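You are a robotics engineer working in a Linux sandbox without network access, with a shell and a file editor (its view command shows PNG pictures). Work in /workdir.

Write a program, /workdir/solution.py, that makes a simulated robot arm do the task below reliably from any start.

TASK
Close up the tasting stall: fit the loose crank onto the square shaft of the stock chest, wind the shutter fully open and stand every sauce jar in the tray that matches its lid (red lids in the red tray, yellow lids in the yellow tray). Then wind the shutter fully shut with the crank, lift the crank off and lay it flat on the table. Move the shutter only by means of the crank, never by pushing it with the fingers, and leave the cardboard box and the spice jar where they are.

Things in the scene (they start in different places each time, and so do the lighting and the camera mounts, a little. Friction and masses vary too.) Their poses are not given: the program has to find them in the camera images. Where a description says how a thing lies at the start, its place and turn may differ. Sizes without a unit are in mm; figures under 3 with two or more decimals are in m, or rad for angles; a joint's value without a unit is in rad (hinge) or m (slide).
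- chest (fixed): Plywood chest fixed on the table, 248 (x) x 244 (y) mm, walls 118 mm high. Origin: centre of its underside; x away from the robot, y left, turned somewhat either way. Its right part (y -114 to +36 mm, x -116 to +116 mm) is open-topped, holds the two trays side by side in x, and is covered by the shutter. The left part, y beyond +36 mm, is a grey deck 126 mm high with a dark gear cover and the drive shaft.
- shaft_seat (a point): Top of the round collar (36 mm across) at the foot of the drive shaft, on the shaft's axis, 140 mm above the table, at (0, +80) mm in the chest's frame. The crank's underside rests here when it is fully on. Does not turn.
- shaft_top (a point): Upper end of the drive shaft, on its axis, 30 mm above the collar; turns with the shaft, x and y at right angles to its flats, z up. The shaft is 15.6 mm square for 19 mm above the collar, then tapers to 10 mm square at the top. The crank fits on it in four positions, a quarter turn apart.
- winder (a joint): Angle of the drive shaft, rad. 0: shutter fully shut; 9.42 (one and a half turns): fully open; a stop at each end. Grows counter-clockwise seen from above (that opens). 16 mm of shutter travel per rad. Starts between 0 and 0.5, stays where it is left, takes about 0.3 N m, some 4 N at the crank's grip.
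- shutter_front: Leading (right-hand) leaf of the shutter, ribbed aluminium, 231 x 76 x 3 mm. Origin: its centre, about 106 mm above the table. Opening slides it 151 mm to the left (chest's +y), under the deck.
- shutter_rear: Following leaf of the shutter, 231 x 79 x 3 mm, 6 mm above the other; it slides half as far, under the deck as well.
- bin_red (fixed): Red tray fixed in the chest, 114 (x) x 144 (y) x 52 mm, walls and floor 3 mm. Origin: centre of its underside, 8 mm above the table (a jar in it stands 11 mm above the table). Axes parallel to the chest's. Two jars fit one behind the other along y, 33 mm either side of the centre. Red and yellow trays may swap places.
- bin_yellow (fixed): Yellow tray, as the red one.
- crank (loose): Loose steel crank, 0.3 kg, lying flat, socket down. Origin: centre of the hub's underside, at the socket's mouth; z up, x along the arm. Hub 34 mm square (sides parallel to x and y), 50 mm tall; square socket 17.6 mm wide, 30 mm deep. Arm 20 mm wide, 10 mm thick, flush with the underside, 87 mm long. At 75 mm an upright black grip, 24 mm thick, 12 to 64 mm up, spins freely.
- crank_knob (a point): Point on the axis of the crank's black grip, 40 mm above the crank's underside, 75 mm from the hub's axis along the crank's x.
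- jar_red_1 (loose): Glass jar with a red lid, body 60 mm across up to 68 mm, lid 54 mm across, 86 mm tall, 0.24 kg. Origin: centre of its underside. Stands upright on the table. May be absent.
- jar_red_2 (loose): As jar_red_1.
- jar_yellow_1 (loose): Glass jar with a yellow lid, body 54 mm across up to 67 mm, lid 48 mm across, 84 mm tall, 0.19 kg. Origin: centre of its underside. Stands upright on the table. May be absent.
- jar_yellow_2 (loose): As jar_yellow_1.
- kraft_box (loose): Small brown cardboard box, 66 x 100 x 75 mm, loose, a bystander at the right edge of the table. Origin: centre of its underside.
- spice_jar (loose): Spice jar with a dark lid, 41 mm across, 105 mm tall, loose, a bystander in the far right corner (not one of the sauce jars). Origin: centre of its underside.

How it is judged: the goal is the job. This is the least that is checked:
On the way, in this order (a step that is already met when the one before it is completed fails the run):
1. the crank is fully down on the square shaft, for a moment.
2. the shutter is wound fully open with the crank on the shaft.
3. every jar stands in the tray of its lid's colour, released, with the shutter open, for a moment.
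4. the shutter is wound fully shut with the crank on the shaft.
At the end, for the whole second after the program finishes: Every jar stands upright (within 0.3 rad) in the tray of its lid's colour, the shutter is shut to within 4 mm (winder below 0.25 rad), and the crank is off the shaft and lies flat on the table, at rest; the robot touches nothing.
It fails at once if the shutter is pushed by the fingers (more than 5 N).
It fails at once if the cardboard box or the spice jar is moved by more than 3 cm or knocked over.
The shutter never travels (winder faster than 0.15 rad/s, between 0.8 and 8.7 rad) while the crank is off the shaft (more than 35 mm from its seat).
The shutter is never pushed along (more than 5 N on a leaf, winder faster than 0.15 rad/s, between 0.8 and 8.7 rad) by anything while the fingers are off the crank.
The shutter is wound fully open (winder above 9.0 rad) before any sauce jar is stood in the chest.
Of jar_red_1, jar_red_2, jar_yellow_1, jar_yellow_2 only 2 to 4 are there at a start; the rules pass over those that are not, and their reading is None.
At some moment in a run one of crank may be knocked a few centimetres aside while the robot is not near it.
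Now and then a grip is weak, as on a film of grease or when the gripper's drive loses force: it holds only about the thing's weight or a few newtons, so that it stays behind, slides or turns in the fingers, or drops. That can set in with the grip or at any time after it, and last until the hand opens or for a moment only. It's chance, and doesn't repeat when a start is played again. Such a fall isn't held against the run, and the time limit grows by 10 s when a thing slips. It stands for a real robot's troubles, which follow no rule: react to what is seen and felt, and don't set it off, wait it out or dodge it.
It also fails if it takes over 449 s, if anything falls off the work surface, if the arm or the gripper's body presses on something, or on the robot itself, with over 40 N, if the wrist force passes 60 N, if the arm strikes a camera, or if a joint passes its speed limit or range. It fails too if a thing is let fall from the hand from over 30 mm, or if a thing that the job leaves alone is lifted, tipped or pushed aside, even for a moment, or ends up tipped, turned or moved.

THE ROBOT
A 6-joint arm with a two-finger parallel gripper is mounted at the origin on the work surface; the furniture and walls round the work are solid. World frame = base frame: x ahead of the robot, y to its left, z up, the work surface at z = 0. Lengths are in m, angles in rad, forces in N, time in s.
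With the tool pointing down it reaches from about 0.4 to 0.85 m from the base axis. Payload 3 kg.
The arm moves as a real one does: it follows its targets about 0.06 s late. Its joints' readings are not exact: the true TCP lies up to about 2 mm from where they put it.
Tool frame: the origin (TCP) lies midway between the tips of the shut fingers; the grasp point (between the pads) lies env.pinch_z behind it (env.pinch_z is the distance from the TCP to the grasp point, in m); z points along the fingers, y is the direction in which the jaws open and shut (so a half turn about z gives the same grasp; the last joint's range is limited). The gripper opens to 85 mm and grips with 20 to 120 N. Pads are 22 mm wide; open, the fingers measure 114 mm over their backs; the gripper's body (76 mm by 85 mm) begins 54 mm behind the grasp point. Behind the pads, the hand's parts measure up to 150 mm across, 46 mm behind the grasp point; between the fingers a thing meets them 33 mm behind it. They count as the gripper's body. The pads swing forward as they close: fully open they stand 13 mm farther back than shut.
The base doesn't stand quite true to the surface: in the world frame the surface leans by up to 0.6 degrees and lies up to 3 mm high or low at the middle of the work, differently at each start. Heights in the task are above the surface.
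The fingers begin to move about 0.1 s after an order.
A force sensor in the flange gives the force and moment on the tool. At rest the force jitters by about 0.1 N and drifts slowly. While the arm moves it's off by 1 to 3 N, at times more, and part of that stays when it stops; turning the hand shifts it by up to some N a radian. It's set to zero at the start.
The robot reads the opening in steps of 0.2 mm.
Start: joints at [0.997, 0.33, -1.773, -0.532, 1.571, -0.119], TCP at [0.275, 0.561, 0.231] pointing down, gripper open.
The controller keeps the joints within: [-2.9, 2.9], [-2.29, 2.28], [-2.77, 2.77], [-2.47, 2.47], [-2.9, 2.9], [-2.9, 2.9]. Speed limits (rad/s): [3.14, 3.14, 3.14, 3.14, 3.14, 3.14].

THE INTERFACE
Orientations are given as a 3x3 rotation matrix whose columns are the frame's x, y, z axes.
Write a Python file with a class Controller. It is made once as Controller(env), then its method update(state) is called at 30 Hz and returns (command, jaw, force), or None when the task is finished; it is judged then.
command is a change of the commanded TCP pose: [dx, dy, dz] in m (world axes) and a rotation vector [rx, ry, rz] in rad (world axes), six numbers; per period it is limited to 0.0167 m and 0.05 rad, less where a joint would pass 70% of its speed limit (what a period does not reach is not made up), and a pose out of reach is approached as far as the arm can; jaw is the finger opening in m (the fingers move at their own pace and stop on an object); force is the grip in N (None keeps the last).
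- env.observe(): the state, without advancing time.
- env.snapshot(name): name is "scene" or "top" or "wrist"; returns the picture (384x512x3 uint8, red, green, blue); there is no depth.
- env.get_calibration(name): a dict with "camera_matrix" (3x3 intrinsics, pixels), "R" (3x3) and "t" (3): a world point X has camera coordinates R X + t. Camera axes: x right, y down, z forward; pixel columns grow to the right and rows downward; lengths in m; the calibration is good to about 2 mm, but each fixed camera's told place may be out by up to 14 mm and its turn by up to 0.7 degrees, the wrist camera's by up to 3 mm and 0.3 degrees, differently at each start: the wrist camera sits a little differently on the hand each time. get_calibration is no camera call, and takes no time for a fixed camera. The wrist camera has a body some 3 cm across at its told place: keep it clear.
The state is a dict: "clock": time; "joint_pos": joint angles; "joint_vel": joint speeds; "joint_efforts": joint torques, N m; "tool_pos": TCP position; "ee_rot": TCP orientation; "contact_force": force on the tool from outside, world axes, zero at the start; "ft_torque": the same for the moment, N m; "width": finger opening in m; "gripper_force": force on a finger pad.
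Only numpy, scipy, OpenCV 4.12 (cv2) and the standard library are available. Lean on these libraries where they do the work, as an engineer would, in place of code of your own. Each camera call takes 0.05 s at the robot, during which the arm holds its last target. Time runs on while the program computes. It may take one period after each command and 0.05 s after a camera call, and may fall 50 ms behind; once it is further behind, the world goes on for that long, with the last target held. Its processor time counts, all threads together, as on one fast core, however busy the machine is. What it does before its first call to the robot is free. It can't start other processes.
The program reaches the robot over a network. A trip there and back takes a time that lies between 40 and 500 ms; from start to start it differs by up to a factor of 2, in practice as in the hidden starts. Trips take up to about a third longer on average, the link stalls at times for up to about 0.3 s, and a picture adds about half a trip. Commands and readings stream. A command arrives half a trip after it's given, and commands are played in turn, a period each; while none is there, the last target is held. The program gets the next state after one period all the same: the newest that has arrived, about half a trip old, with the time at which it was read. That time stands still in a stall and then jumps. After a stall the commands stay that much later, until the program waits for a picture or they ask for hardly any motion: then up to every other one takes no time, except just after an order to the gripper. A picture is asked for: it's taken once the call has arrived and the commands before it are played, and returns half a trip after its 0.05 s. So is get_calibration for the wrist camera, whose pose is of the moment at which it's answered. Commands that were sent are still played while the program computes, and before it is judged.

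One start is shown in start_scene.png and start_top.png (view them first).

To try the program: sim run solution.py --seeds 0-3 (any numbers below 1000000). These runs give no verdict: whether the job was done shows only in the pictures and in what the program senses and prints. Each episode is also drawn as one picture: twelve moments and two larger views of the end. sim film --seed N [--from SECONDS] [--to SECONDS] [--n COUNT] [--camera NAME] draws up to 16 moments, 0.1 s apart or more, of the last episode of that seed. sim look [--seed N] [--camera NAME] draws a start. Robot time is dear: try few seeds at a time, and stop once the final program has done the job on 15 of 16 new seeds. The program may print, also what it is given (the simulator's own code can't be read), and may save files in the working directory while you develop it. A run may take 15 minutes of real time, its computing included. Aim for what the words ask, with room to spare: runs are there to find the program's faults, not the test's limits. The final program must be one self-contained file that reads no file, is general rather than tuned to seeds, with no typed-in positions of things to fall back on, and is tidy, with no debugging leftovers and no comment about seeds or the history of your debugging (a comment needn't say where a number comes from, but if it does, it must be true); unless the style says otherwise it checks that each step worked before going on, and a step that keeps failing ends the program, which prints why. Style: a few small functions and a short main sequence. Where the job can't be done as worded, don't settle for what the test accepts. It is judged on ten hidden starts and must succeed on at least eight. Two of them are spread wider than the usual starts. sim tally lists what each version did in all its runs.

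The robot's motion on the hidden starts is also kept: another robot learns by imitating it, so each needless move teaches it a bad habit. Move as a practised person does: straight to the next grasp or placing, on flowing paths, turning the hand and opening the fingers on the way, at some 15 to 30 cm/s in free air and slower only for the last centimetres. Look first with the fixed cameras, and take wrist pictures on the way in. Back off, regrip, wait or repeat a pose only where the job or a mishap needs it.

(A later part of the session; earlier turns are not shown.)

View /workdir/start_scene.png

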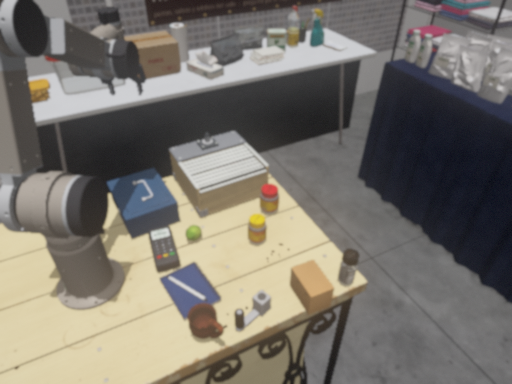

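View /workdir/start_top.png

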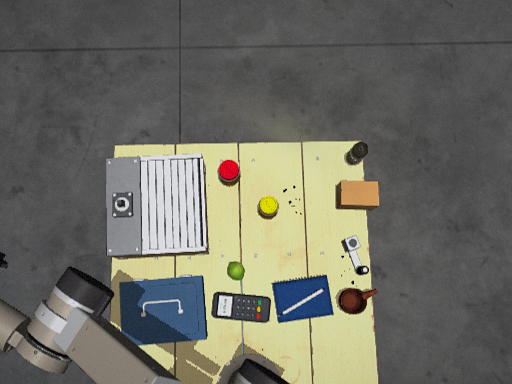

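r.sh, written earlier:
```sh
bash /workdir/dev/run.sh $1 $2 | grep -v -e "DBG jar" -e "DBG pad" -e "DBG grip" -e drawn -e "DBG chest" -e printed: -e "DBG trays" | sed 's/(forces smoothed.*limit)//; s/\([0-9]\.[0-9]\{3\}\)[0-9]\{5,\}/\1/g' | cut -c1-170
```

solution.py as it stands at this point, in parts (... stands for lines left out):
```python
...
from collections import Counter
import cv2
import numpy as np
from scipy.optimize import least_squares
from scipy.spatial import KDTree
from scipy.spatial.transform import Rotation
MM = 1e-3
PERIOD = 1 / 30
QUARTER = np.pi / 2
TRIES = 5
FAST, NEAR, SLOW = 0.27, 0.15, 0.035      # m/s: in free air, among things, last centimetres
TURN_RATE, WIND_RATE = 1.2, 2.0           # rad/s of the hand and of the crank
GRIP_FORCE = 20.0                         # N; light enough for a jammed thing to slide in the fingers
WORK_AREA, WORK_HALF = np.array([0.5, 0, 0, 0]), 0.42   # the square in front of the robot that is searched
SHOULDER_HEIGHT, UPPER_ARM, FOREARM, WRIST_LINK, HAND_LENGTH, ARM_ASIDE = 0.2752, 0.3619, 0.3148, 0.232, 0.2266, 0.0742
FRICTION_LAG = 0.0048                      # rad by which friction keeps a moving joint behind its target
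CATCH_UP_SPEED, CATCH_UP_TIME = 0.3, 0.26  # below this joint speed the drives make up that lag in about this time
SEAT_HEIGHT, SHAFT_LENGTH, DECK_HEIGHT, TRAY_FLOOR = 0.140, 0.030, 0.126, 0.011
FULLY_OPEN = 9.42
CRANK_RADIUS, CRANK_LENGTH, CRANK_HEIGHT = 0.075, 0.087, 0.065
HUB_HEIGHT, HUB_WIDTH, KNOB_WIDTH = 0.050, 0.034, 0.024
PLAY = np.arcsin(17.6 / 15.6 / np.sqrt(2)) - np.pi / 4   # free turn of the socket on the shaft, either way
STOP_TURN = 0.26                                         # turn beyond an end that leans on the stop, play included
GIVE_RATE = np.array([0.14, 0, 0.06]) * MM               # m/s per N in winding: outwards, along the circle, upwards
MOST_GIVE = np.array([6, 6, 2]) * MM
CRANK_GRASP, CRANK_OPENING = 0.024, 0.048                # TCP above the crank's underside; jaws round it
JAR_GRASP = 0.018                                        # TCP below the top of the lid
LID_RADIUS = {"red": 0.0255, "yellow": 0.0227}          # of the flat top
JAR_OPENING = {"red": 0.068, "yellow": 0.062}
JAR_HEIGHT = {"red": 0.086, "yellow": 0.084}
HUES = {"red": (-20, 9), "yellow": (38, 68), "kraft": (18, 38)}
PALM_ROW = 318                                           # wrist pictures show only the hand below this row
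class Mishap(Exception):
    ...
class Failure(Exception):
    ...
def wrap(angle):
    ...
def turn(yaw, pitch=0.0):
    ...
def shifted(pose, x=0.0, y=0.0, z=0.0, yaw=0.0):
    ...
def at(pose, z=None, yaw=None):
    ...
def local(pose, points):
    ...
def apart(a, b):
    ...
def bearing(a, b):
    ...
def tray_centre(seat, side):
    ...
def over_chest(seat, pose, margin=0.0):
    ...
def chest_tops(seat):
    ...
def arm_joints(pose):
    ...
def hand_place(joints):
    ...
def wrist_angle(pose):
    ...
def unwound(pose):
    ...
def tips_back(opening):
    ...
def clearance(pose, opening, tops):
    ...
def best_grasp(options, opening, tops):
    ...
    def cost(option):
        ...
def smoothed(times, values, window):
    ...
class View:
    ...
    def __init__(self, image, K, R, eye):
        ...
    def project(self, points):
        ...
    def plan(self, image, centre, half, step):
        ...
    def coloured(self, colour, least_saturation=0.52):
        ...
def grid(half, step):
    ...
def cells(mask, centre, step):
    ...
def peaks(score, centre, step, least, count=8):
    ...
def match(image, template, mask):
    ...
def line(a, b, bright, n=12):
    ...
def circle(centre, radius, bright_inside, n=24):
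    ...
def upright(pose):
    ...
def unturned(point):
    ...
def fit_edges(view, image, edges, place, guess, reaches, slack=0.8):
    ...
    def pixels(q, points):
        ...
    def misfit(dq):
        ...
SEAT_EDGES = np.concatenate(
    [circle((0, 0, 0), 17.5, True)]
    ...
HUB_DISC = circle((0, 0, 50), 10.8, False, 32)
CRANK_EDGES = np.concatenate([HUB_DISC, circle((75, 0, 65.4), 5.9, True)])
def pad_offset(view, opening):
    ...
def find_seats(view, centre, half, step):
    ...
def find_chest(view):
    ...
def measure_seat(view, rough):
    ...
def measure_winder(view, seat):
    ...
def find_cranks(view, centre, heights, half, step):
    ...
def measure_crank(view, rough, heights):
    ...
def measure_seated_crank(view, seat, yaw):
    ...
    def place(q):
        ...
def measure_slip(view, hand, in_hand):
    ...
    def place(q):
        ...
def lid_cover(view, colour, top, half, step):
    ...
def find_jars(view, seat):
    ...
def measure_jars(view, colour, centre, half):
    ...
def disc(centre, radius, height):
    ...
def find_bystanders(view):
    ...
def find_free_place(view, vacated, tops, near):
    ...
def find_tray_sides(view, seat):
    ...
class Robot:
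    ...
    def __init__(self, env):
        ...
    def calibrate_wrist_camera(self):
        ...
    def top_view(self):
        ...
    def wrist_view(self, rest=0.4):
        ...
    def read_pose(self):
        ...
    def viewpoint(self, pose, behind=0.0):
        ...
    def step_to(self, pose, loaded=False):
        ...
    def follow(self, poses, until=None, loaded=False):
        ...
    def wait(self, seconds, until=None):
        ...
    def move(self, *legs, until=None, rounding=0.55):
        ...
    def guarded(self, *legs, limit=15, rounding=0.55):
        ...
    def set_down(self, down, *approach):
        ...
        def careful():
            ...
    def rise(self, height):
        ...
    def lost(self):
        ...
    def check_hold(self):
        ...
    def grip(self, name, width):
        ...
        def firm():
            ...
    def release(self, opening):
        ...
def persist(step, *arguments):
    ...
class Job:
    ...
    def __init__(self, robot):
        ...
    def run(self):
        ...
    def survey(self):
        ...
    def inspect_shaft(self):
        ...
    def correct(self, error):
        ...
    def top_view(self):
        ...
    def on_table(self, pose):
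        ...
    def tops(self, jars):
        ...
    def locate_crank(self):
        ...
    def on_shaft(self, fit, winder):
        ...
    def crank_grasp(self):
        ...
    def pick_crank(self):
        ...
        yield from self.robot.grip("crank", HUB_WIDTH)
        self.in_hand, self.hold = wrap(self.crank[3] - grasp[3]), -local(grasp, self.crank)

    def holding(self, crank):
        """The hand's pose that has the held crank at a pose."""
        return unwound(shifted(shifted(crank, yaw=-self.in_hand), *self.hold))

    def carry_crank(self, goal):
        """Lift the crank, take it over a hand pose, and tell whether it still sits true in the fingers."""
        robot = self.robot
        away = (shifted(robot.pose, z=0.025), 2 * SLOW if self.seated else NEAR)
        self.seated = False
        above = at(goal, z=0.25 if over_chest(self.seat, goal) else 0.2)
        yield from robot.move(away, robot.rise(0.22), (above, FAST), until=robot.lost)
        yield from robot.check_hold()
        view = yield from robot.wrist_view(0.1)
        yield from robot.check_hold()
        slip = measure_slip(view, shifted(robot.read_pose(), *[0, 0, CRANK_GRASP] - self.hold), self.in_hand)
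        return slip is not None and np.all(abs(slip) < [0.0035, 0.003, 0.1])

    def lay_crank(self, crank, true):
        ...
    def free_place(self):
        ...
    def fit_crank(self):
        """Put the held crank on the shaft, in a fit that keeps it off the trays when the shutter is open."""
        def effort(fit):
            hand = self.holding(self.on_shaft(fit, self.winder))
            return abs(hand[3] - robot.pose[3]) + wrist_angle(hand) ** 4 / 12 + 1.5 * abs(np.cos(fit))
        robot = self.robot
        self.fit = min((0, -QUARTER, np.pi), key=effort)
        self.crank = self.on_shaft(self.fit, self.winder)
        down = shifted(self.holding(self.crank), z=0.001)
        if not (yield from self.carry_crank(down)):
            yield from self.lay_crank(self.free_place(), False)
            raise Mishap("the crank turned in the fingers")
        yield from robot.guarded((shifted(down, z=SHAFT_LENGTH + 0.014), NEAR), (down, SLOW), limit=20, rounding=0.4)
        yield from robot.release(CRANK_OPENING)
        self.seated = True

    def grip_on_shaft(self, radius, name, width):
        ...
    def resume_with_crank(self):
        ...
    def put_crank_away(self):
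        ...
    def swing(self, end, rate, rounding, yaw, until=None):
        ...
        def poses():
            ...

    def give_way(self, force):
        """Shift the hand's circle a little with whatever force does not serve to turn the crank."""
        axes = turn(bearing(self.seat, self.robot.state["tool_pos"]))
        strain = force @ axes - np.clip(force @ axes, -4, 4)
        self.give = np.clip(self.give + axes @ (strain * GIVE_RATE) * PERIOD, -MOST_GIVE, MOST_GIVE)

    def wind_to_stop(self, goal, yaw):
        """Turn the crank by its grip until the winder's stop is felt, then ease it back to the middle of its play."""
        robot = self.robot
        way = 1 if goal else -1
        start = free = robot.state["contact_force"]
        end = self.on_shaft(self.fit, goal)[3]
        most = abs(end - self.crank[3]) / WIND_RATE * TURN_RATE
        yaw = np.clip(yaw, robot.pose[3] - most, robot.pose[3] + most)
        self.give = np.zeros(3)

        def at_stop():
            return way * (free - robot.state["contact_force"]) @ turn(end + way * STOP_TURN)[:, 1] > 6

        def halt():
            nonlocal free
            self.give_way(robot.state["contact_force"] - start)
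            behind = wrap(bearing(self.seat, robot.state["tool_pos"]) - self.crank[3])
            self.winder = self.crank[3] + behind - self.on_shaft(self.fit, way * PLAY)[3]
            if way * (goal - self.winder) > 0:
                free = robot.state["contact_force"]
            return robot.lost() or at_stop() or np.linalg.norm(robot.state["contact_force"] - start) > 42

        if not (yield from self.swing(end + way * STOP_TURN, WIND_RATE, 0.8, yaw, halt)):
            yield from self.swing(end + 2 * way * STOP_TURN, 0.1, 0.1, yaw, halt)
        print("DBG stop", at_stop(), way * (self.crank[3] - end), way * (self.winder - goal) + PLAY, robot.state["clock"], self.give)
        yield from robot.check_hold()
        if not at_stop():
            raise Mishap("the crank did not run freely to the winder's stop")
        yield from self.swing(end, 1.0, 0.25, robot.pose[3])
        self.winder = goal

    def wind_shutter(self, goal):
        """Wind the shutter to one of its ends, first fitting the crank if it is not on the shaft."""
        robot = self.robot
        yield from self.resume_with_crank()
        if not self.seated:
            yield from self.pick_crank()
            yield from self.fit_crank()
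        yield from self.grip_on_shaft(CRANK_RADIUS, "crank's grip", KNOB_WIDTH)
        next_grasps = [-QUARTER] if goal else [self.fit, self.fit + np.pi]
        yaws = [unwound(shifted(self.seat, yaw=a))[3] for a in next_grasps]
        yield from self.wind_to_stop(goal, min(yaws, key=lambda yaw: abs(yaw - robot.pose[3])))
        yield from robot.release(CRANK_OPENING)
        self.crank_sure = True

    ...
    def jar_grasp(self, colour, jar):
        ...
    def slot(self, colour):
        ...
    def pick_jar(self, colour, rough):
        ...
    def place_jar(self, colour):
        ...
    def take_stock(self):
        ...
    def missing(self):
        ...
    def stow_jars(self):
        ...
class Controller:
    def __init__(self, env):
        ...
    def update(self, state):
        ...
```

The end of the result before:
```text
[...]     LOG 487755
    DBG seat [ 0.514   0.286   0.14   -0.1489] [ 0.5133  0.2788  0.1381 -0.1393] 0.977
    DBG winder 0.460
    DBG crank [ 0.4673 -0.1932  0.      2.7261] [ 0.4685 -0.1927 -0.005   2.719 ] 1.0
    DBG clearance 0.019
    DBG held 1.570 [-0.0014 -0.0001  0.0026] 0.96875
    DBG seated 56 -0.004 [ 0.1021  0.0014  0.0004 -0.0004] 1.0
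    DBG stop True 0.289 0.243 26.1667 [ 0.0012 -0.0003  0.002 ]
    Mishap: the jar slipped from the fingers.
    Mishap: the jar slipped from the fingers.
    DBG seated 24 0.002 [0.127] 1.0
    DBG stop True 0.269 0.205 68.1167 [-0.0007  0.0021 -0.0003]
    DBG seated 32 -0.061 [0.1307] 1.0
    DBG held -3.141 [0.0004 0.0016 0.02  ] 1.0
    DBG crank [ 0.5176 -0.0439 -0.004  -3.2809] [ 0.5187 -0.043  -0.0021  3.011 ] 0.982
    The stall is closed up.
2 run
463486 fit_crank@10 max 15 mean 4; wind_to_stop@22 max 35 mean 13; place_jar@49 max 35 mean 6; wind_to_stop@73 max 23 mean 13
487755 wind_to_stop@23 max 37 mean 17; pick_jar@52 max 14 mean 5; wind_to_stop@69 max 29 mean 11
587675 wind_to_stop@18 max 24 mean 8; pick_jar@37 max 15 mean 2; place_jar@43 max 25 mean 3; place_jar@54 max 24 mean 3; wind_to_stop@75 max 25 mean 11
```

```bash
cd /workdir && dev/x "
def d(n,a,b,k):
    L,V=load(n);print(n)
    for s,p,j,nm in L[::k]:
        if a<=s['clock']<=b: print('%.2f'%s['clock'],(s['tool_pos']*1e3).round(1),(p[2]*1e3).round(1),s['contact_force'].round(0),'%.1f %.1f'%(s['width']*1e3,s['gripper_force']),nm.split('/')[-3:-1])
d(587675,37,44.5,5);d(587675,52.5,55,5);d(463486,46,50.5,4)"
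```

```bash
cd /workdir && dev/x "
L,V=load(487755);dump(L,19.5,27,5)" | cut -c1-100; dev/x "
L,V=load(463486);dump(L,19,25,4)" | cut -c1-100; dev/x "pics(587675)"
```

View /workdir/dev/m2.png

```text
587675
37.08 [581.  -77.7  66.2] 65.7 [0. 2. 0.] 50.1 0.0 ['grip', 'wait']
37.23 [581.2 -77.8  66.4] 67.6 [0. 2. 6.] 45.8 20.2 ['set_down', 'move']
37.42 [581.2 -77.7  66.4] 84.1 [0. 2. 6.] 45.8 20.2 ['set_down', 'move']
37.58 [581.2 -77.7  67.1] 121.5 [1. 1. 1.] 45.8 18.5 ['set_down', 'move']
37.75 [580.5 -77.6  79.6] 166.2 [ 1.  1. -4.] 44.9 25.6 ['set_down', 'move']
37.92 [580.9 -77.7 114.6] 206.0 [ 3. -0. -2.] 44.9 25.6 ['set_down', 'move']
38.08 [581.1 -77.8 156.8] 224.5 [ 1.  1. -3.] 44.9 25.6 ['set_down', 'move']
38.24 [581.1 -73.9 199. ] 226.4 [ 1. -0. -1.] 44.9 25.7 ['set_down', 'move']
38.42 [578.8 -54.9 222. ] 226.4 [-1. -1. -4.] 44.9 25.6 ['set_down', 'move']
38.58 [575.5 -14.6 227.5] 226.4 [ 1.  3. -2.] 44.9 25.6 ['set_down', 'move']
38.74 [571.2  28.1 227.2] 226.3 [ 2.  2. -2.] 44.9 25.6 ['set_down', 'move']
38.92 [566.8  75.1 226.8] 222.1 [ 0.  2. -2.] 44.9 25.6 ['set_down', 'move']
39.08 [562.8 117.7 227. ] 205.4 [ 2. -1. -3.] 44.9 25.6 ['set_down', 'move']
39.23 [558.6 157.2 225. ] 181.0 [-0.  1. -2.] 44.9 25.6 ['set_down', 'move']
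39.42 [557.2 182.1 212. ] 156.0 [ 0.  1. -1.] 44.9 25.7 ['set_down', 'move']
39.58 [556.6 185.6 188.2] 131.0 [ 1.  1. -2.] 44.9 25.6 ['set_down', 'move']
39.75 [556.6 185.6 163.2] 107.5 [ 2.  1. -1.] 44.9 25.6 ['set_down', 'move']
39.91 [556.5 185.6 139.3] 94.6 [ 1.  1. -2.] 44.9 25.6 ['set_down', 'move']
40.08 [556.5 185.6 115. ] 93.7 [-1.  2. -1.] 44.9 25.6 ['set_down', 'move']
40.25 [556.5 185.5  96.7] 92.7 [-1.  1. -2.] 44.9 25.6 ['set_down', 'move']
40.41 [556.4 185.6  94.7] 91.7 [ 1.  2. -2.] 44.9 25.6 ['set_down', 'move']
40.58 [556.2 185.5  93.6] 90.7 [ 0.  1. -1.] 44.9 25.6 ['set_down', 'move']
40.75 [556.1 185.5  92.4] 89.7 [ 1.  1. -2.] 44.9 25.6 ['set_down', 'move']
40.91 [556.1 185.5  91.5] 88.7 [ 1.  2. -1.] 44.9 25.6 ['set_down', 'move']
41.08 [556.1 185.5  90.4] 87.7 [ 1.  2. -1.] 44.9 25.6 ['set_down', 'move']
41.24 [556.1 185.5  89.5] 86.7 [ 1.  1. -2.] 44.9 25.6 ['set_down', 'move']
41.42 [556.5 184.5  88.5] 85.7 [ 0.  1. -3.] 44.9 25.6 ['set_down', 'move']
41.58 [556.5 184.2  87.5] 84.7 [ 0.  1. -2.] 44.9 25.6 ['set_down', 'move']
41.75 [556.6 184.1  86.5] 83.7 [ 0.  1. -2.] 44.9 25.6 ['set_down', 'move']
41.92 [556.6 184.2  85.5] 82.7 [ 0.  1. -2.] 44.9 25.6 ['set_down', 'move']
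42.08 [556.6 184.1  84.5] 81.7 [ 0.  1. -2.] 44.9 25.6 ['set_down', 'move']
42.25 [556.6 184.2  83.5] 80.7 [ 0.  1. -2.] 44.9 25.6 ['set_down', 'move']
42.41 [556.6 184.1  82.5] 79.7 [ 1.  2. -1.] 44.9 25.6 ['set_down', 'move']
42.58 [556.6 184.1  81.5] 78.7 [ 1.  1. -2.] 44.9 25.6 ['set_down', 'move']
42.75 [556.6 184.2  80.5] 77.7 [ 0.  1. -2.] 44.9 25.6 ['set_down', 'move']
42.92 [557.1 184.3  80.3] 80.4 [-2.  0. 10.] 44.9 27.0 ['set_down', 'move']
43.07 [557.7 184.4  80.2] 80.4 [-4.  0. 19.] 44.9 28.0 ['release', 'wait']
43.25 [557.4 184.3  80.4] 80.4 [1. 0. 4.] 44.9 26.3 ['release', 'wait']
43.41 [556.9 184.2  80.1] 80.6 [ 0.  1. -1.] 53.3 0.0 ['pick_jar', 'move']
43.58 [556.2 184.1  79.4] 89.5 [1. 1. 0.] 58.0 0.0 ['pick_jar', 'move']
43.73 [555.9 184.   79.1] 121.0 [ 0.  1. -0.] 58.0 0.0 ['pick_jar', 'move']
43.91 [556.1 184.   84.4] 154.0 [ 1.  1. -2.] 58.0 0.0 ['pick_jar', 'move']
44.08 [556.6 183.7 109.4] 164.6 [-1.  3. -2.] 58.0 0.0 ['pick_jar', 'move']
44.23 [557.  174.  144.4] 165.0 [-1.  2.  2.] 58.0 0.0 ['pick_jar', 'move']
44.41 [550.1 147.1 164.2] 165.0 [ 1.  1. -0.] 58.0 0.0 ['pick_jar', 'move']
587675
52.63 [563.4 119.3  86.6] 83.7 [-0.  2. -2.] 44.7 26.3 ['set_down', 'move']
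52.80 [563.5 118.6  85.7] 82.7 [ 0.  1. -1.] 44.7 26.3 ['set_down', 'move']
52.98 [563.6 118.5  84.6] 81.7 [ 0.  1. -2.] 44.7 26.3 ['set_down', 'move']
53.14 [563.5 118.5  83.6] 80.7 [-0.  1. -2.] 44.7 26.3 ['set_down', 'move']
53.32 [563.5 118.6  82.5] 79.7 [-1.  1. -1.] 44.7 26.3 ['set_down', 'move']
53.44 [564.  118.6  82.4] 81.6 [-2.  1.  7.] 44.7 27.2 ['set_down', 'move']
53.65 [564.7 118.7  82.2] 82.4 [-4.  1. 18.] 44.7 28.4 ['release', 'wait']
53.82 [565.  118.7  82.4] 82.4 [ 1.  2. -0.] 44.7 26.4 ['release', 'wait']
53.98 [564.  118.6  82.2] 82.4 [-0.  1. -0.] 48.2 0.0 ['pick_jar', 'move']
54.15 [563.2 118.5  81.5] 88.1 [-0.  1.  0.] 58.0 0.0 ['pick_jar', 'move']
54.31 [562.9 118.5  81.1] 115.3 [ 0.  1. -0.] 58.0 0.0 ['pick_jar', 'move']
54.48 [562.8 118.5  84.2] 150.3 [ 0.  1. -1.] 64.0 0.0 ['pick_jar', 'move']
54.65 [563.3 118.5 106.1] 164.2 [-0.  2. -2.] 64.0 0.0 ['pick_jar', 'move']
54.81 [564.3 109.9 141. ] 165.0 [-0.  1.  0.] 64.0 0.0 ['pick_jar', 'move']
54.97 [562.3  88.3 162.2] 165.0 [0. 2. 1.] 64.0 0.0 ['pick_jar', 'move']
463486
46.02 [429.3 156.2 137.9] 95.4 [-3.  0. -1.] 49.9 26.1 ['set_down', 'move']
46.15 [429.3 156.1 118.2] 94.6 [-3.  1. -3.] 49.9 26.1 ['set_down', 'move']
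46.29 [429.2 156.2 100.8] 93.8 [-2.  0. -3.] 49.9 26.1 ['set_down', 'move']
46.40 [429.2 156.1  96. ] 93.0 [-3.  1. -3.] 49.9 26.1 ['set_down', 'move']
46.55 [429.8 156.2  95.5] 92.2 [-4.  1. -2.] 49.9 26.1 ['set_down', 'move']
46.65 [429.9 156.3  95. ] 91.4 [-4.  1. -2.] 49.9 26.1 ['set_down', 'move']
46.83 [429.4 156.2  93.5] 90.6 [-3.  1. -3.] 49.9 26.1 ['set_down', 'move']
46.94 [429.5 156.2  92.8] 89.8 [-3.  1. -2.] 49.9 26.1 ['set_down', 'move']
47.08 [429.9 155.5  92.1] 89.0 [-3.  1. -1.] 49.9 26.1 ['set_down', 'move']
47.22 [430.1 154.9  91.3] 88.2 [-3.  1. -2.] 49.9 26.1 ['set_down', 'move']
47.36 [430.3 154.6  90.5] 87.4 [-4.  1. -2.] 49.9 26.1 ['set_down', 'move']
47.48 [430.3 154.5  89.8] 86.6 [-3.  1. -2.] 49.9 26.1 ['set_down', 'move']
47.62 [430.3 154.5  88.9] 85.8 [-4.  0. -2.] 49.9 26.1 ['set_down', 'move']
47.76 [430.4 154.5  88.1] 85.0 [-4.  1. -3.] 49.9 26.1 ['set_down', 'move']
47.88 [430.4 154.5  87.4] 84.2 [-4.  0. -3.] 49.9 26.1 ['set_down', 'move']
48.01 [430.3 154.7  86.6] 83.4 [-3.  1. -3.] 49.9 26.1 ['set_down', 'move']
48.16 [430.3 154.7  85.7] 82.6 [-3.  1. -2.] 49.9 26.1 ['set_down', 'move']
48.29 [430.5 154.8  85.1] 81.8 [-4.  1.  2.] 49.9 26.5 ['set_down', 'move']
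48.29 [430.5 154.8  85.1] 81.0 [-4.  1.  2.] 49.9 26.5 ['set_down', 'move']
48.55 [431.5 155.   84.8] 84.8 [-6.  1. 15.] 49.9 28.1 ['set_down', 'move']
48.65 [431.5 155.   84.7] 84.8 [-7.  1. 16.] 49.9 28.1 ['release', 'wait']
48.82 [432.1 155.1  84.6] 84.8 [-7.  2. 25.] 49.9 29.2 ['release', 'wait']
48.96 [432.7 155.2  84.4] 84.8 [-9.  1. 34.] 49.9 30.4 ['release', 'wait']
49.06 [432.3 155.1  84.9] 84.8 [-3.  2.  0.] 49.9 26.5 ['release', 'wait']
49.23 [430.8 154.8  84.5] 85.0 [-4.  1. -0.] 56.9 0.0 ['pick_jar', 'move']
49.35 [430.4 154.8  84.2] 90.5 [-3.  1.  0.] 64.0 0.0 ['pick_jar', 'move']
49.49 [431.1 154.9  84.9] 110.5 [-3.  1. -0.] 64.0 0.0 ['pick_jar', 'move']
49.62 [431.6 155.   85.5] 139.9 [-3.  0.  0.] 64.0 0.0 ['pick_jar', 'move']
49.75 [431.5 155.   85.7] 159.5 [-3.  1. -1.] 64.0 0.0 ['pick_jar', 'move']
49.88 [431.3 154.9  91.2] 164.8 [-3.  1. -1.] 64.0 0.0 ['pick_jar', 'move']
50.02 [431.6 154.4 112.4] 165.0 [-4.  2. -2.] 64.0 0.0 ['pick_jar', 'move']
50.14 [433.2 148.9 138. ] 165.0 [-5.  2.  0.] 64.0 0.0 ['pick_jar', 'move']
50.29 [436.2 131.1 160.8] 165.0 [-3.  1.  1.] 64.0 0.0 ['pick_jar', 'move']
50.42 [440.7 102.9 165.9] 165.0 [-3.  0. -1.] 64.0 0.0 ['pick_jar', 'move']
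```

```text
20.13 [438.5 254.  158.9] [438.6 254.  159.2] [ 0.4 -1.1  2.2] [ 0.03  0.05 -0.04] 23.4 22 persist/w
20.32 [438.5 254.1 158.9] [440.2 254.8 164.6] [ 0.7 -1.   2.3] [ 0.03  0.04 -0.03] 23.4 22 persist/w
20.46 [438.5 254.  158.9] [440.7 255.1 166.3] [ 0.6 -0.9  1.9] [ 0.04  0.01 -0.03] 23.4 22 persist/w
20.66 [438.6 254.1 159.6] [441.1 254.  166.3] [-0.9 -2.5  3.9] [ 0.08 -0.07 -0.04] 23.4 22 persist/w
20.82 [439.4 254.4 162.3] [443.6 247.6 166.3] [ 1.1 -1.   7.4] [ 0.13 -0.21 -0.05] 23.4 22 persist/w
20.97 [439.5 254.9 163.5] [451.9 233.6 166.3] [ 0.4 -1.3  5.5] [ 0.25 -0.45 -0.01] 23.4 22 persist/w
21.17 [440.6 251.7 163. ] [468.3 217.6 166.3] [-2.9 -1.7  7.6] [ 0.18  0.29 -0.06] 23.4 22 persist/w
21.30 [442.1 247.1 163. ] [490.6 206.7 166.3] [-3.6 -1.2  9.6] [ 0.23  0.54 -0.07] 23.4 22 persist/w
21.50 [452.1 231.3 162.5] [515.2 203.8 166.4] [-16.1  -6.4  18.4] [-0.64  3.05  0.01] 23.4 25 persis
21.65 [467.7 216.5 162.7] [539.4 209.  166.5] [-9.7 -7.3 18. ] [-0.46  2.24  0.06] 23.4 27 persist/w
21.81 [489.6 206.2 163.2] [560.6 221.8 166.7] [-6.8 -7.  18.3] [-0.05  1.67  0.06] 23.4 30 persist/w
21.99 [517.  203.2 163.7] [576.5 241.  166.8] [-1.9 -7.1 19.6] [0.12 1.32 0.03] 23.4 32 persist/wind
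22.16 [541.1 208.9 163.7] [585.3 264.3 166.9] [ -0.9 -12.6  17.8] [-0.99  0.68  0.09] 23.4 31 persis
22.32 [562.1 221.5 163.4] [586.  289.2 167. ] [ 2.3 -9.4 16.3] [-0.85  0.43  0.03] 23.4 28 persist/w
22.49 [577.8 240.4 163.4] [578.6 312.9 167.1] [ 6.3 -9.7 14.7] [-1.15 -0.28  0.08] 23.4 25 persist/w
22.67 [586.8 264.8 163.8] [563.9 332.9 167.2] [ 10.5 -10.   12.5] [-1.13 -1.28  0.02] 23.4 24 persis
22.79 [587.7 283.6 164.2] [543.6 346.9 167.3] [14.3 -4.6 13.4] [-0.71 -2.13 -0.07] 23.4 23 persist/w
22.99 [578.8 313.2 165.1] [520.  353.6 167.3] [21.6  2.5  9.9] [ 1.   -3.47 -0.29] 23.4 23 persist/w
23.14 [564.9 332.4 165.3] [495.6 352.1 167.4] [18.5  6.7  8. ] [ 1.87 -2.86 -0.37] 23.4 23 persist/w
23.31 [543.9 347.4 165.1] [472.9 342.6 167.4] [10.2  8.4  9.7] [ 1.81 -1.69 -0.31] 23.4 23 persist/w
23.48 [519.9 354.3 165. ] [454.6 326.2 167.5] [ 8.7  6.9 12.2] [ 1.64 -0.97 -0.28] 23.4 23 persist/w
23.65 [494.  352.7 164.9] [442.7 304.5 167.5] [ 3.   6.3 13.5] [ 1.52 -0.51 -0.22] 23.4 23 persist/w
23.82 [470.2 342.  164.8] [438.6 280.  167.6] [-2.7  8.2 14. ] [ 2.1   0.21 -0.19] 23.4 23 persist/w
23.98 [452.9 326.  164.8] [442.8 255.6 167.7] [-1.9  6.1 12.2] [ 1.37 -0.03 -0.14] 23.4 23 persist/w
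24.14 [441.6 305.2 164.8] [454.8 233.8 167.7] [-1.8  3.  11.8] [ 1.23  0.06 -0.1 ] 23.4 24 persist/w
24.32 [437.4 279.3 164.8] [473.3 217.1 167.8] [-2.8  0.5  9. ] [ 1.08 -0.11 -0.09] 23.4 24 persist/w
24.49 [442.4 253.6 165. ] [496.2 207.3 167.8] [0.8 0.7 6.6] [ 1.2  -0.45 -0.15] 23.4 24 persist/wind
24.64 [453.  234.6 164.3] [521.1 205.5 167.8] [-2.  -0.2 16.8] [ 1.22  0.14 -0.07] 23.4 26 persist/w
24.83 [474.5 215.6 164.3] [545.3 212.  167.9] [-5.4 -5.5 10.9] [0.35 0.85 0.01] 23.4 24 persist/wind
24.99 [496.7 206.8 164.2] [565.9 225.9 168. ] [-4.8 -7.2 11.7] [-0.18  0.93  0.01] 23.4 23 persist/w
25.14 [519.3 205.1 164.1] [580.9 245.7 168. ] [-6.7 -9.3 10.9] [-0.21  0.83 -0.03] 23.4 23 persist/w
25.32 [544.8 212.1 164.4] [588.2 266.9 168.1] [ -1.4 -14.9  10.7] [-1.66  0.12 -0.1 ] 23.4 23 persis
25.48 [565.5 225.8 164.3] [589.5 281.8 168.1] [ -0.4 -11.3  12.4] [-0.93  0.25 -0.1 ] 23.4 23 persis
25.67 [581.6 248.  164.6] [589.1 287.7 168.2] [  2.6 -10.5  10.6] [-0.9  -0.14 -0.13] 23.4 23 persis
25.82 [588.  267.8 164.8] [589.1 288.5 168.3] [ 4.3 -9.5 12.4] [-0.74 -0.53 -0.19] 23.4 24 persist/w
25.96 [589.  279.9 164.8] [589.  289.2 168.3] [ 6.6 -7.8 12. ] [-0.59 -1.11 -0.25] 23.4 24 persist/w
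26.13 [588.9 286.  164.8] [588.9 290.5 168.3] [  6.2 -14.3  15.1] [-1.65 -0.94 -0.23] 23.4 24 persis
26.32 [588.9 286.6 164.8] [589.3 286.6 168.3] [  4.7 -14.6  13.9] [-1.81 -0.67 -0.21] 23.4 24 persis
26.48 [588.9 287.3 164.9] [589.5 274.7 168.3] [  4.5 -16.7  13. ] [-2.18 -0.68 -0.22] 23.4 24 persis
26.63 [588.9 288.  164.7] [588.9 269.1 168.3] [  3.6 -17.3  14.5] [-2.31 -0.51 -0.22] 23.4 24 persis
26.82 [589.3 282.7 164.8] [588.9 269.1 168.3] [ 2.1 -2.8 11.1] [ 0.18  0.08 -0.09] 23.4 24 persist/w
26.99 [588.5 272.2 164.4] [588.9 269.1 168.3] [-1.2 -2.8 11.4] [ 0.35  0.61 -0.08] 23.4 24 persist/w
19.12 [489.9 165.8 156.2] [491.9 166.4 156.1] [-1.5 -5.4  0.2] [-1.29 -0.5  -0.  ] 23.4 21 persist/w
19.25 [489.8 165.9 156.2] [497.8 168.1 156.1] [ 0.  -9.4  0.9] [-1.98 -0.71  0.01] 23.4 21 persist/w
19.35 [489.8 165.9 156.2] [509.  173.1 156.1] [-0.1 -9.8  0.7] [-2.01 -0.72  0.01] 23.4 21 persist/w
19.52 [491.3 166.2 155.7] [523.1 183.2 156.1] [ -0.3 -11.    6.1] [-2.07 -0.43  0.01] 23.4 22 persis
19.65 [496.6 168.  155.9] [535.8 198.  156.1] [  1.2 -24.4   8.5] [-4.66 -0.96  0.02] 23.4 22 persis
19.77 [505.7 171.4 156. ] [544.2 215.8 156.2] [  3.3 -21.8   5.9] [-4.15 -1.21  0.01] 23.4 22 persis
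19.90 [519.4 180.  156.1] [547.7 235.2 156.2] [  5.7 -18.2   5.3] [-3.35 -1.76 -0.02] 23.4 22 persis
20.05 [534.1 195.9 156. ] [545.8 254.8 156.2] [  8.4 -13.3   2.4] [-2.47 -2.29 -0.04] 23.4 22 persis
20.18 [543.1 213.8 155.9] [538.8 273.3 156.2] [ 9.  -8.5  0.6] [-1.66 -2.39 -0.03] 23.4 22 persist/w
20.32 [547.  233.7 155.8] [527.2 289.3 156.2] [ 9.6 -3.5 -0.1] [-0.96 -2.41 -0.04] 23.4 21 persist/w
20.43 [546.1 250.3 155.7] [511.7 301.6 156.2] [ 6.3 -2.4  0.1] [-0.52 -2.05 -0.05] 23.4 21 persist/w
20.57 [539.  272.  155.3] [493.4 309.5 156.2] [ 2.3 -1.5  0.6] [-0.43 -1.07 -0.03] 23.4 22 persist/w
20.72 [526.5 289.8 155.3] [473.6 312.2 156.2] [-4.6 -6.   0.2] [-1.35  0.17  0.01] 23.4 21 persist/w
20.84 [512.1 301.9 154.9] [453.7 309.5 156.2] [ -6.7 -13.8   0.6] [-2.62  0.62  0.02] 23.4 22 persis
20.98 [494.3 310.2 154.7] [435.2 301.6 156.2] [ -4.7 -15.5  -2. ] [-3.22  0.1   0.03] 23.4 21 persis
21.12 [473.8 313.6 154.8] [419.5 289.1 156.2] [  0.6 -17.3  -2.4] [-3.41 -0.77  0.01] 23.4 21 persis
21.25 [454.2 311.4 154.9] [407.5 272.9 156.2] [  5.6 -15.5  -3.2] [-3.32 -1.66 -0.01] 23.4 21 persis
21.38 [437.  304.8 155.3] [400.3 254.1 156.2] [  6.5 -11.5  -5.7] [-2.44 -2.2  -0.04] 23.4 21 persis
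21.51 [420.9 293.3 155.7] [398.2 234.1 156.2] [ 9.3 -8.6 -8.1] [-1.7  -2.63 -0.06] 23.4 21 persist/w
21.62 [409.6 280.3 156. ] [401.6 214.3 156.1] [15.  -6.7 -8.1] [-1.29 -3.22 -0.07] 23.4 21 persist/w
21.76 [400.8 262.6 156.3] [410.  196.  156.1] [11.8 -0.4 -7.2] [-0.27 -2.97 -0.08] 23.4 21 persist/w
21.90 [396.8 242.5 156.5] [423.  180.6 156.1] [11.9  4.1 -8.1] [ 0.5  -2.74 -0.07] 23.4 21 persist/w
22.03 [398.2 223.5 156.3] [439.4 169.2 156. ] [ 4.   7.2 -5.2] [ 0.93 -1.34 -0.04] 23.4 21 persist/w
22.17 [404.9 205.4 156. ] [458.2 162.5 156. ] [-16.1  -2.5   2.1] [-0.37  2.46  0.09] 23.4 22 persis
22.32 [417.7 187.  155. ] [477.9 160.8 156. ] [-24.5 -12.5  14.8] [-2.16  3.65  0.14] 23.4 24 persis
22.45 [434.2 174.  155.1] [497.2 164.2 156.1] [-22.3 -20.1  14.8] [-3.68  3.21  0.13] 23.4 23 persis
22.57 [452.1 166.3 155.4] [514.9 172.6 156.2] [-13.8 -20.9   9.5] [-3.86  1.95  0.09] 23.4 23 persis
22.72 [473.4 163.6 155.8] [529.8 185.4 156.2] [ -7.  -18.6   7.1] [-3.4   0.74  0.04] 23.4 22 persis
22.85 [493.  166.8 156.1] [540.8 201.8 156.2] [ -1.7 -21.1   6.1] [-3.98 -0.39 -0.  ] 23.4 22 persis
22.98 [511.  174.4 156.1] [547.  220.5 156.2] [ -1.5 -11.4   1.8] [-2.12 -0.43 -0.01] 23.4 22 persis
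23.12 [526.3 186.6 156.1] [548.  240.4 156.2] [-0.5 -8.8  0.4] [-1.7  -0.72 -0.02] 23.4 22 persist/w
23.25 [537.9 202.7 156.1] [543.8 259.8 156.2] [ 4.4 -9.2  0.3] [-1.47 -1.12 -0.03] 23.4 22 persist/w
23.35 [543.5 216.4 156.1] [534.5 277.4 156.2] [ 3.1 -5.  -2.2] [-1.25 -1.42 -0.04] 23.4 22 persist/w
23.52 [546.5 241.2 156.2] [521.  291.9 156.2] [ 5.5 -3.8 -1.3] [-0.76 -2.01 -0.05] 23.4 22 persist/w
23.65 [542.8 260.9 156.2] [504.1 302.4 156.2] [ 8.2  0.4 -2.6] [-0.23 -2.17 -0.05] 23.4 22 persist/w
23.78 [534.  279.  156.3] [485.5 308.  156.2] [ 7.7  2.9 -2.7] [ 0.48 -2.45 -0.06] 23.4 22 persist/w
23.88 [524.2 291.  156.2] [468.8 308.8 156.2] [ 4.   1.7 -3.3] [ 0.3  -1.57 -0.04] 23.4 22 persist/w
24.02 [507.1 303.7 155.9] [457.5 307.2 156.2] [ 1.8 -0.6 -2.6] [ 0.08 -1.01 -0.04] 23.4 22 persist/w
24.16 [488.5 310.8 156. ] [452.2 305.9 156.2] [-0.7 -1.7 -2.4] [-0.31 -0.79 -0.03] 23.4 21 persist/w
24.32 [467.8 312.7 155.9] [450.8 305.4 156.2] [ 0.4 -5.  -2.8] [-0.72 -0.82 -0.03] 23.4 21 persist/w
24.44 [456.3 311.2 155.9] [450.7 305.4 156.2] [ 0.9 -3.7 -2.3] [-0.83 -0.92 -0.03] 23.4 21 persist/w
24.58 [450.3 309.6 156.5] [451.3 305.5 156.2] [11.1 -1.5 -6.7] [-0.26 -2.81 -0.09] 23.4 22 persist/w
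24.72 [448.8 309.1 156.8] [458.8 307.5 156.2] [12.9  0.3 -7.3] [ 0.09 -3.28 -0.09] 23.4 22 persist/w
24.83 [448.7 309.  156.9] [467.6 308.7 156.2] [13.7  1.3 -8. ] [ 0.2  -3.37 -0.1 ] 23.4 22 persist/w
24.98 [448.9 309.1 156.6] [469.9 308.9 156.2] [ 7.5 -1.7 -5.6] [-0.22 -2.07 -0.07] 23.4 22 persist/w
```

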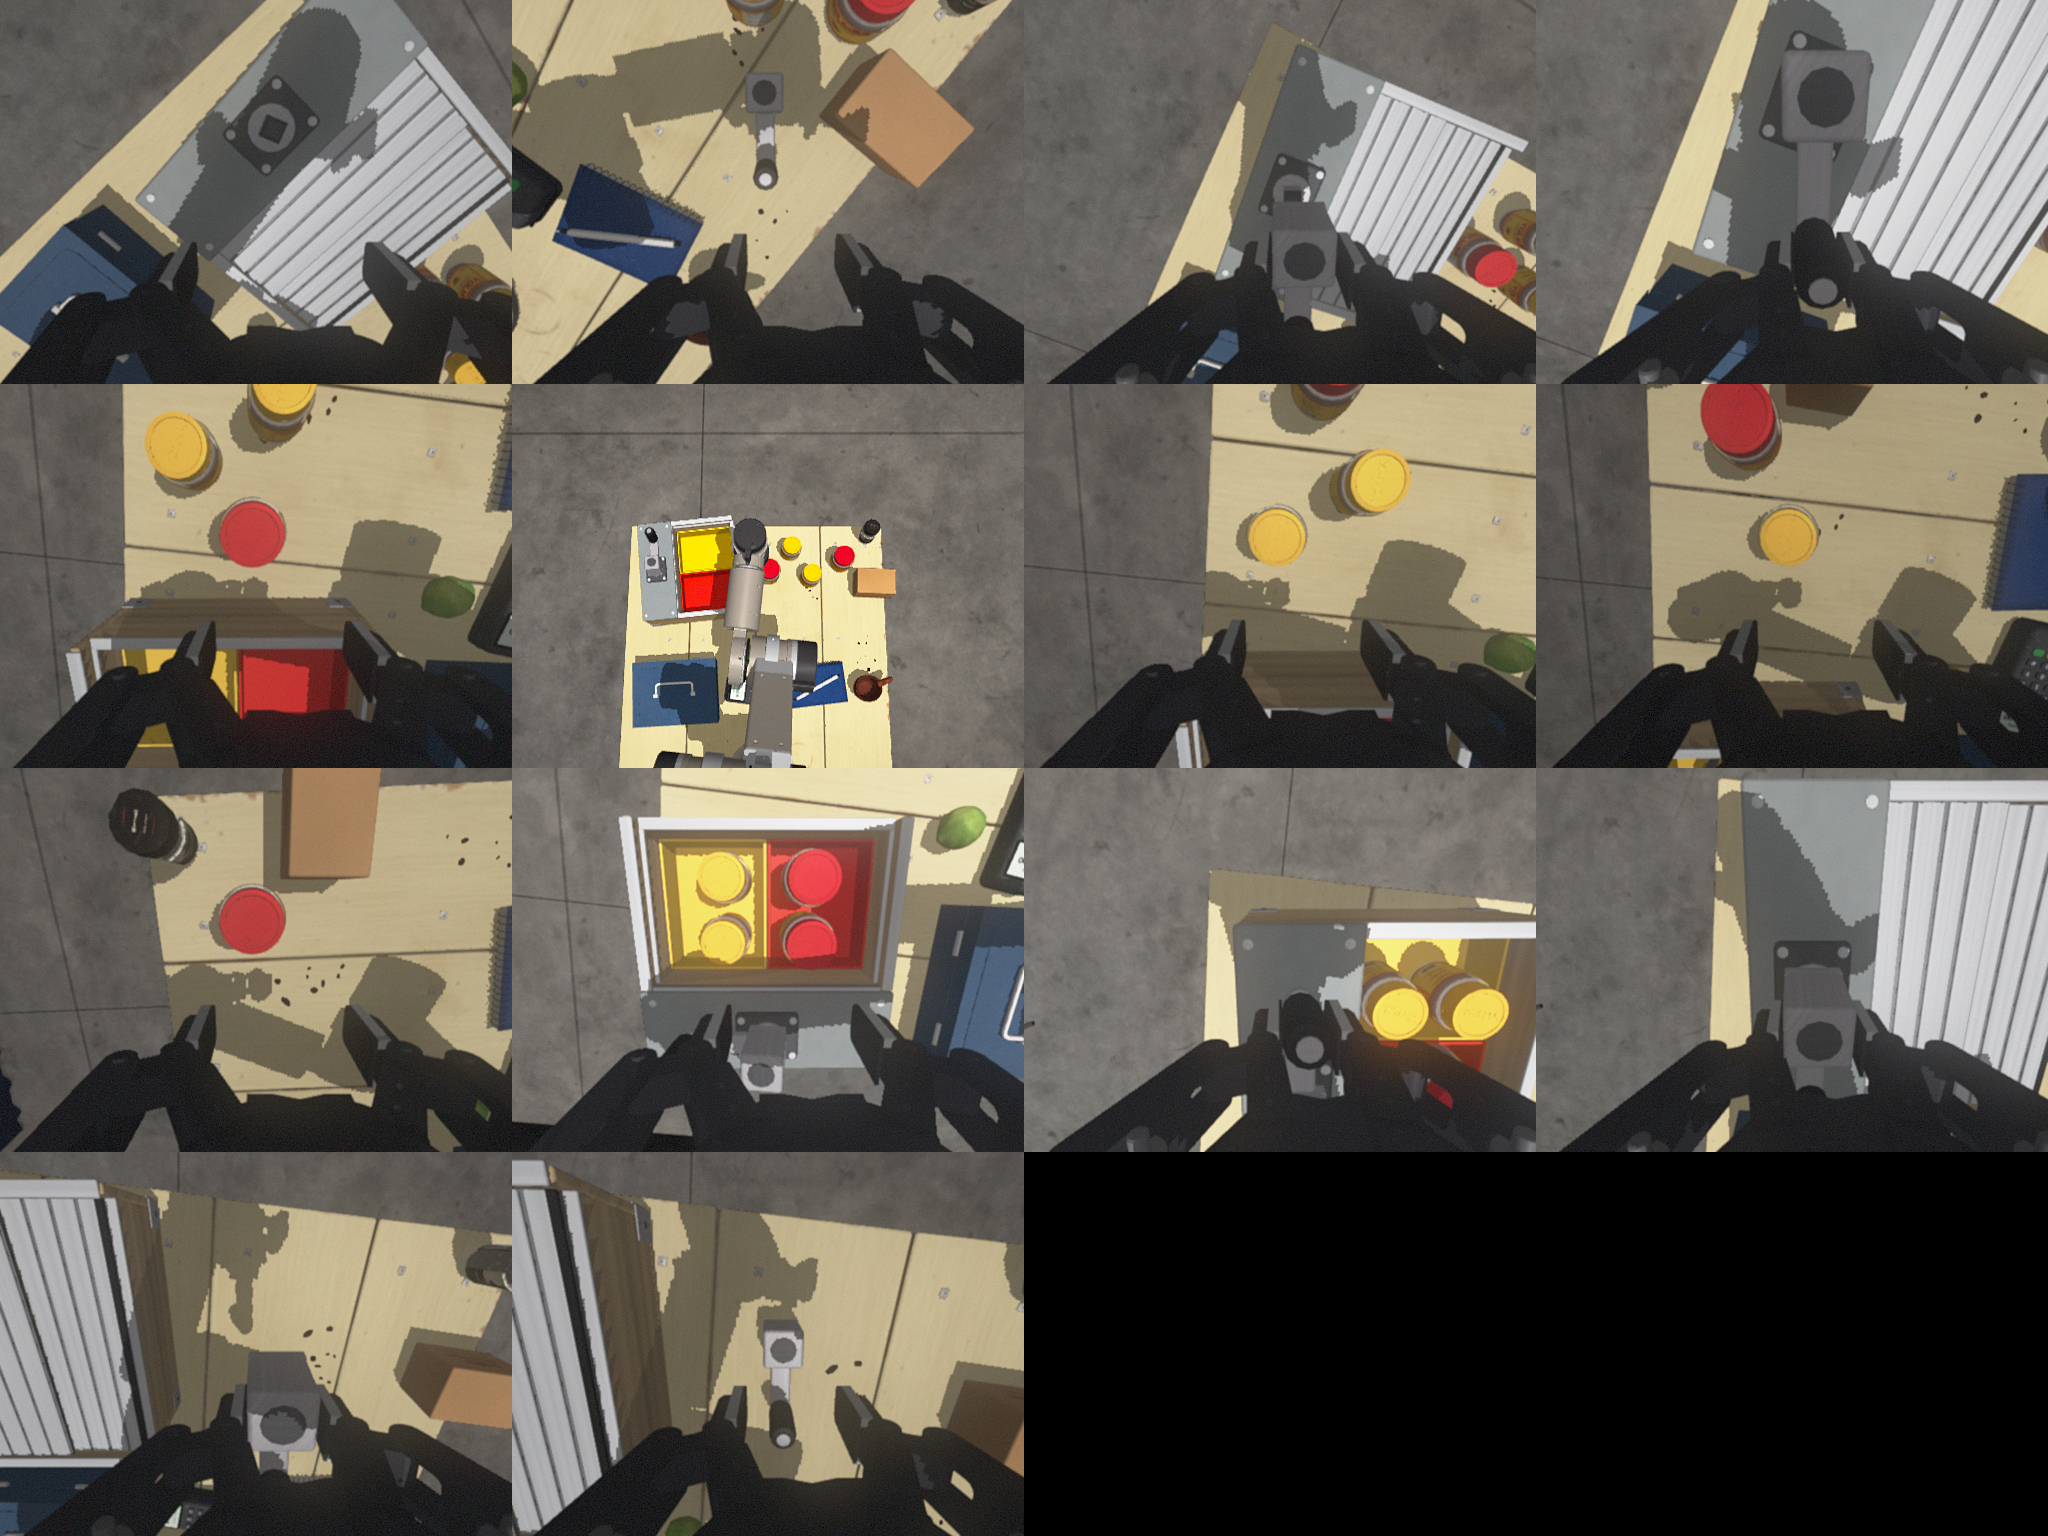

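```bash
cd /workdir && sed -i 's/- start) > 42/- start) > 47/' solution.py && cat > dev/f1.py <<'E'

_D=Controller
class Controller(_D):
    n=0
    def update(s,st):
        r=super().update(st)
        if r and 'wind_to_stop' in s.log[-1][3]:
            s.n+=1
            if 50<s.n<85: r=(r[0],0.026,r[2])
        return r
E
cat > dev/f2.py <<'E'

_D=Controller
class Controller(_D):
    n=m=0
    def update(s,st):
        r=super().update(st)
        if r and 'carry_crank' in s.log[-1][3]:
            s.n+=1
            if 20<s.n<32: r=(r[0],0.036,r[2])
        if r and 'place_jar' in s.log[-1][3]:
            s.m+=1
            if 20<s.m<30: r=(r[0],0.054,r[2])
        return r
E
bash dev/r.sh 19-19 dev/f1.py; bash dev/r.sh 28-28 dev/f2.py
```

```text
seed 19: stopped at 36.78 s: the force at the wrist passed 60 N (36.78 s, 0.15 s of it while the program computed)
  peaks : {'wrist_N': 61.68, 'joint_speed': 0.42}
    LOG 80255
    DBG seat [ 0.502   0.292   0.14   -0.1305] [ 0.4936  0.2785  0.1405 -0.1371] 0.988
    DBG winder 0.320
    DBG crank [ 0.4456 -0.1795  0.     -0.1608] [ 0.4449 -0.1805 -0.0019 -0.1829] 0.910
    DBG clearance 0.022
    DBG held -1.570 [-0.0033 -0.0012  0.0062] 1.0
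    DBG seated 56 0.004 [ 0.1196  0.0019 -0.0002 -0.0002] 1.0
    DBG stop False -2.995 -3.988 24.05 [ 0.0001 -0.001   0.0001]
    Mishap: the crank's grip slipped from the fingers.
    DBG crank [0.4936 0.2785 0.1405 4.7163] [0.492  0.2819 0.1389 1.5394] 0.982
    DBG seated 56 0.001 [ 0.0272  0.0022  0.0017 -0.001 ] 1.0
    DBG seated 56 -0.027 [ 0.0509  0.0015  0.0019 -0.0015] 1.0
    DBG stop True 0.276 0.224 34.7583 [ 0.0012 -0.0013  0.0002]
1 run
seed 28: ran (41.91 s, 0.37 s of it while the program computed)
  peaks : {'wrist_N': 4.39, 'joint_speed': 0.49}
    LOG 637434
    DBG seat [ 0.51    0.31    0.14   -0.1415] [ 0.5146  0.2925  0.142  -0.1425] 0.988
    DBG winder 0.040
    DBG crank [ 0.4206 -0.0875  0.     -1.4631] [ 0.4179 -0.0838  0.0021 -1.4778] 1.0
    DBG clearance 0.067
    Mishap: the crank slipped from the fingers.
    DBG crank [ 0.4247 -0.0567  0.      4.7927] [ 0.3958 -0.1194  0.0003  2.7584] 0.464
    DBG crank [ 0.4247 -0.0567  0.      4.7927] [ 0.3644 -0.1246 -0.0109  2.5682] 0.464
    DBG crank [ 0.4247 -0.0567  0.      4.7927] [ 0.3659 -0.1239 -0.0067  1.0918] 0.410
    DBG crank [ 0.4247 -0.0567  0.      4.7927] [ 0.3958 -0.1197 -0.0017 -2.9175] 0.392
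    Mishap: the crank is not lying flat where it was expected.
    DBG crank [ 0.4247 -0.0567  0.      4.7927] [ 0.3686 -0.1228  0.0022  2.5452] 0.392
    DBG crank [ 0.4247 -0.0567  0.      4.7927] [ 0.395  -0.1199 -0.0052  2.7405] 0.428
    DBG crank [ 0.4247 -0.0567  0.      4.7927] [ 0.3645 -0.1248 -0.0114  1.074 ] 0.5
    DBG crank [ 0.4247 -0.0567  0.      4.7927] [ 0.3956 -0.1192  0.0023  3.1528] 0.410
    Mishap: the crank is not lying flat where it was expected.
    DBG crank [ 0.4247 -0.0567  0.      4.7927] [ 0.3951 -0.1203 -0.0049  2.7343] 0.428
    DBG crank [ 0.4247 -0.0567  0.      4.7927] [ 0.367  -0.1233 -0.002   2.5549] 0.464
    DBG crank [ 0.4247 -0.0567  0.      4.7927] [ 0.3636 -0.1255 -0.0153  1.0592] 0.482
    DBG crank [ 0.4247 -0.0567  0.      4.7927] [ 0.3961 -0.1178  0.0099  3.1454] 0.357
    Mishap: the crank is not lying flat where it was expected.
    DBG crank [ 0.4247 -0.0567  0.      4.7927] [ 0.3673 -0.1229 -0.0003  2.5452] 0.410
    DBG crank [ 0.4247 -0.0567  0.      4.7927] [ 0.3949 -0.1204 -0.0062  2.7351] 0.464
    DBG crank [ 0.4247 -0.0567  0.      4.7927] [ 0.3635 -0.1256 -0.0152  1.0582] 0.482
    DBG crank [ 0.4247 -0.0567  0.      4.7927] [ 0.3956 -0.1187  0.0025  3.1576] 0.303
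    Mishap: the crank is not lying flat where it was expected.
    Giving up: wind_shutter failed 5 times; the last time the crank is not lying flat where it was expected.
1 run
```

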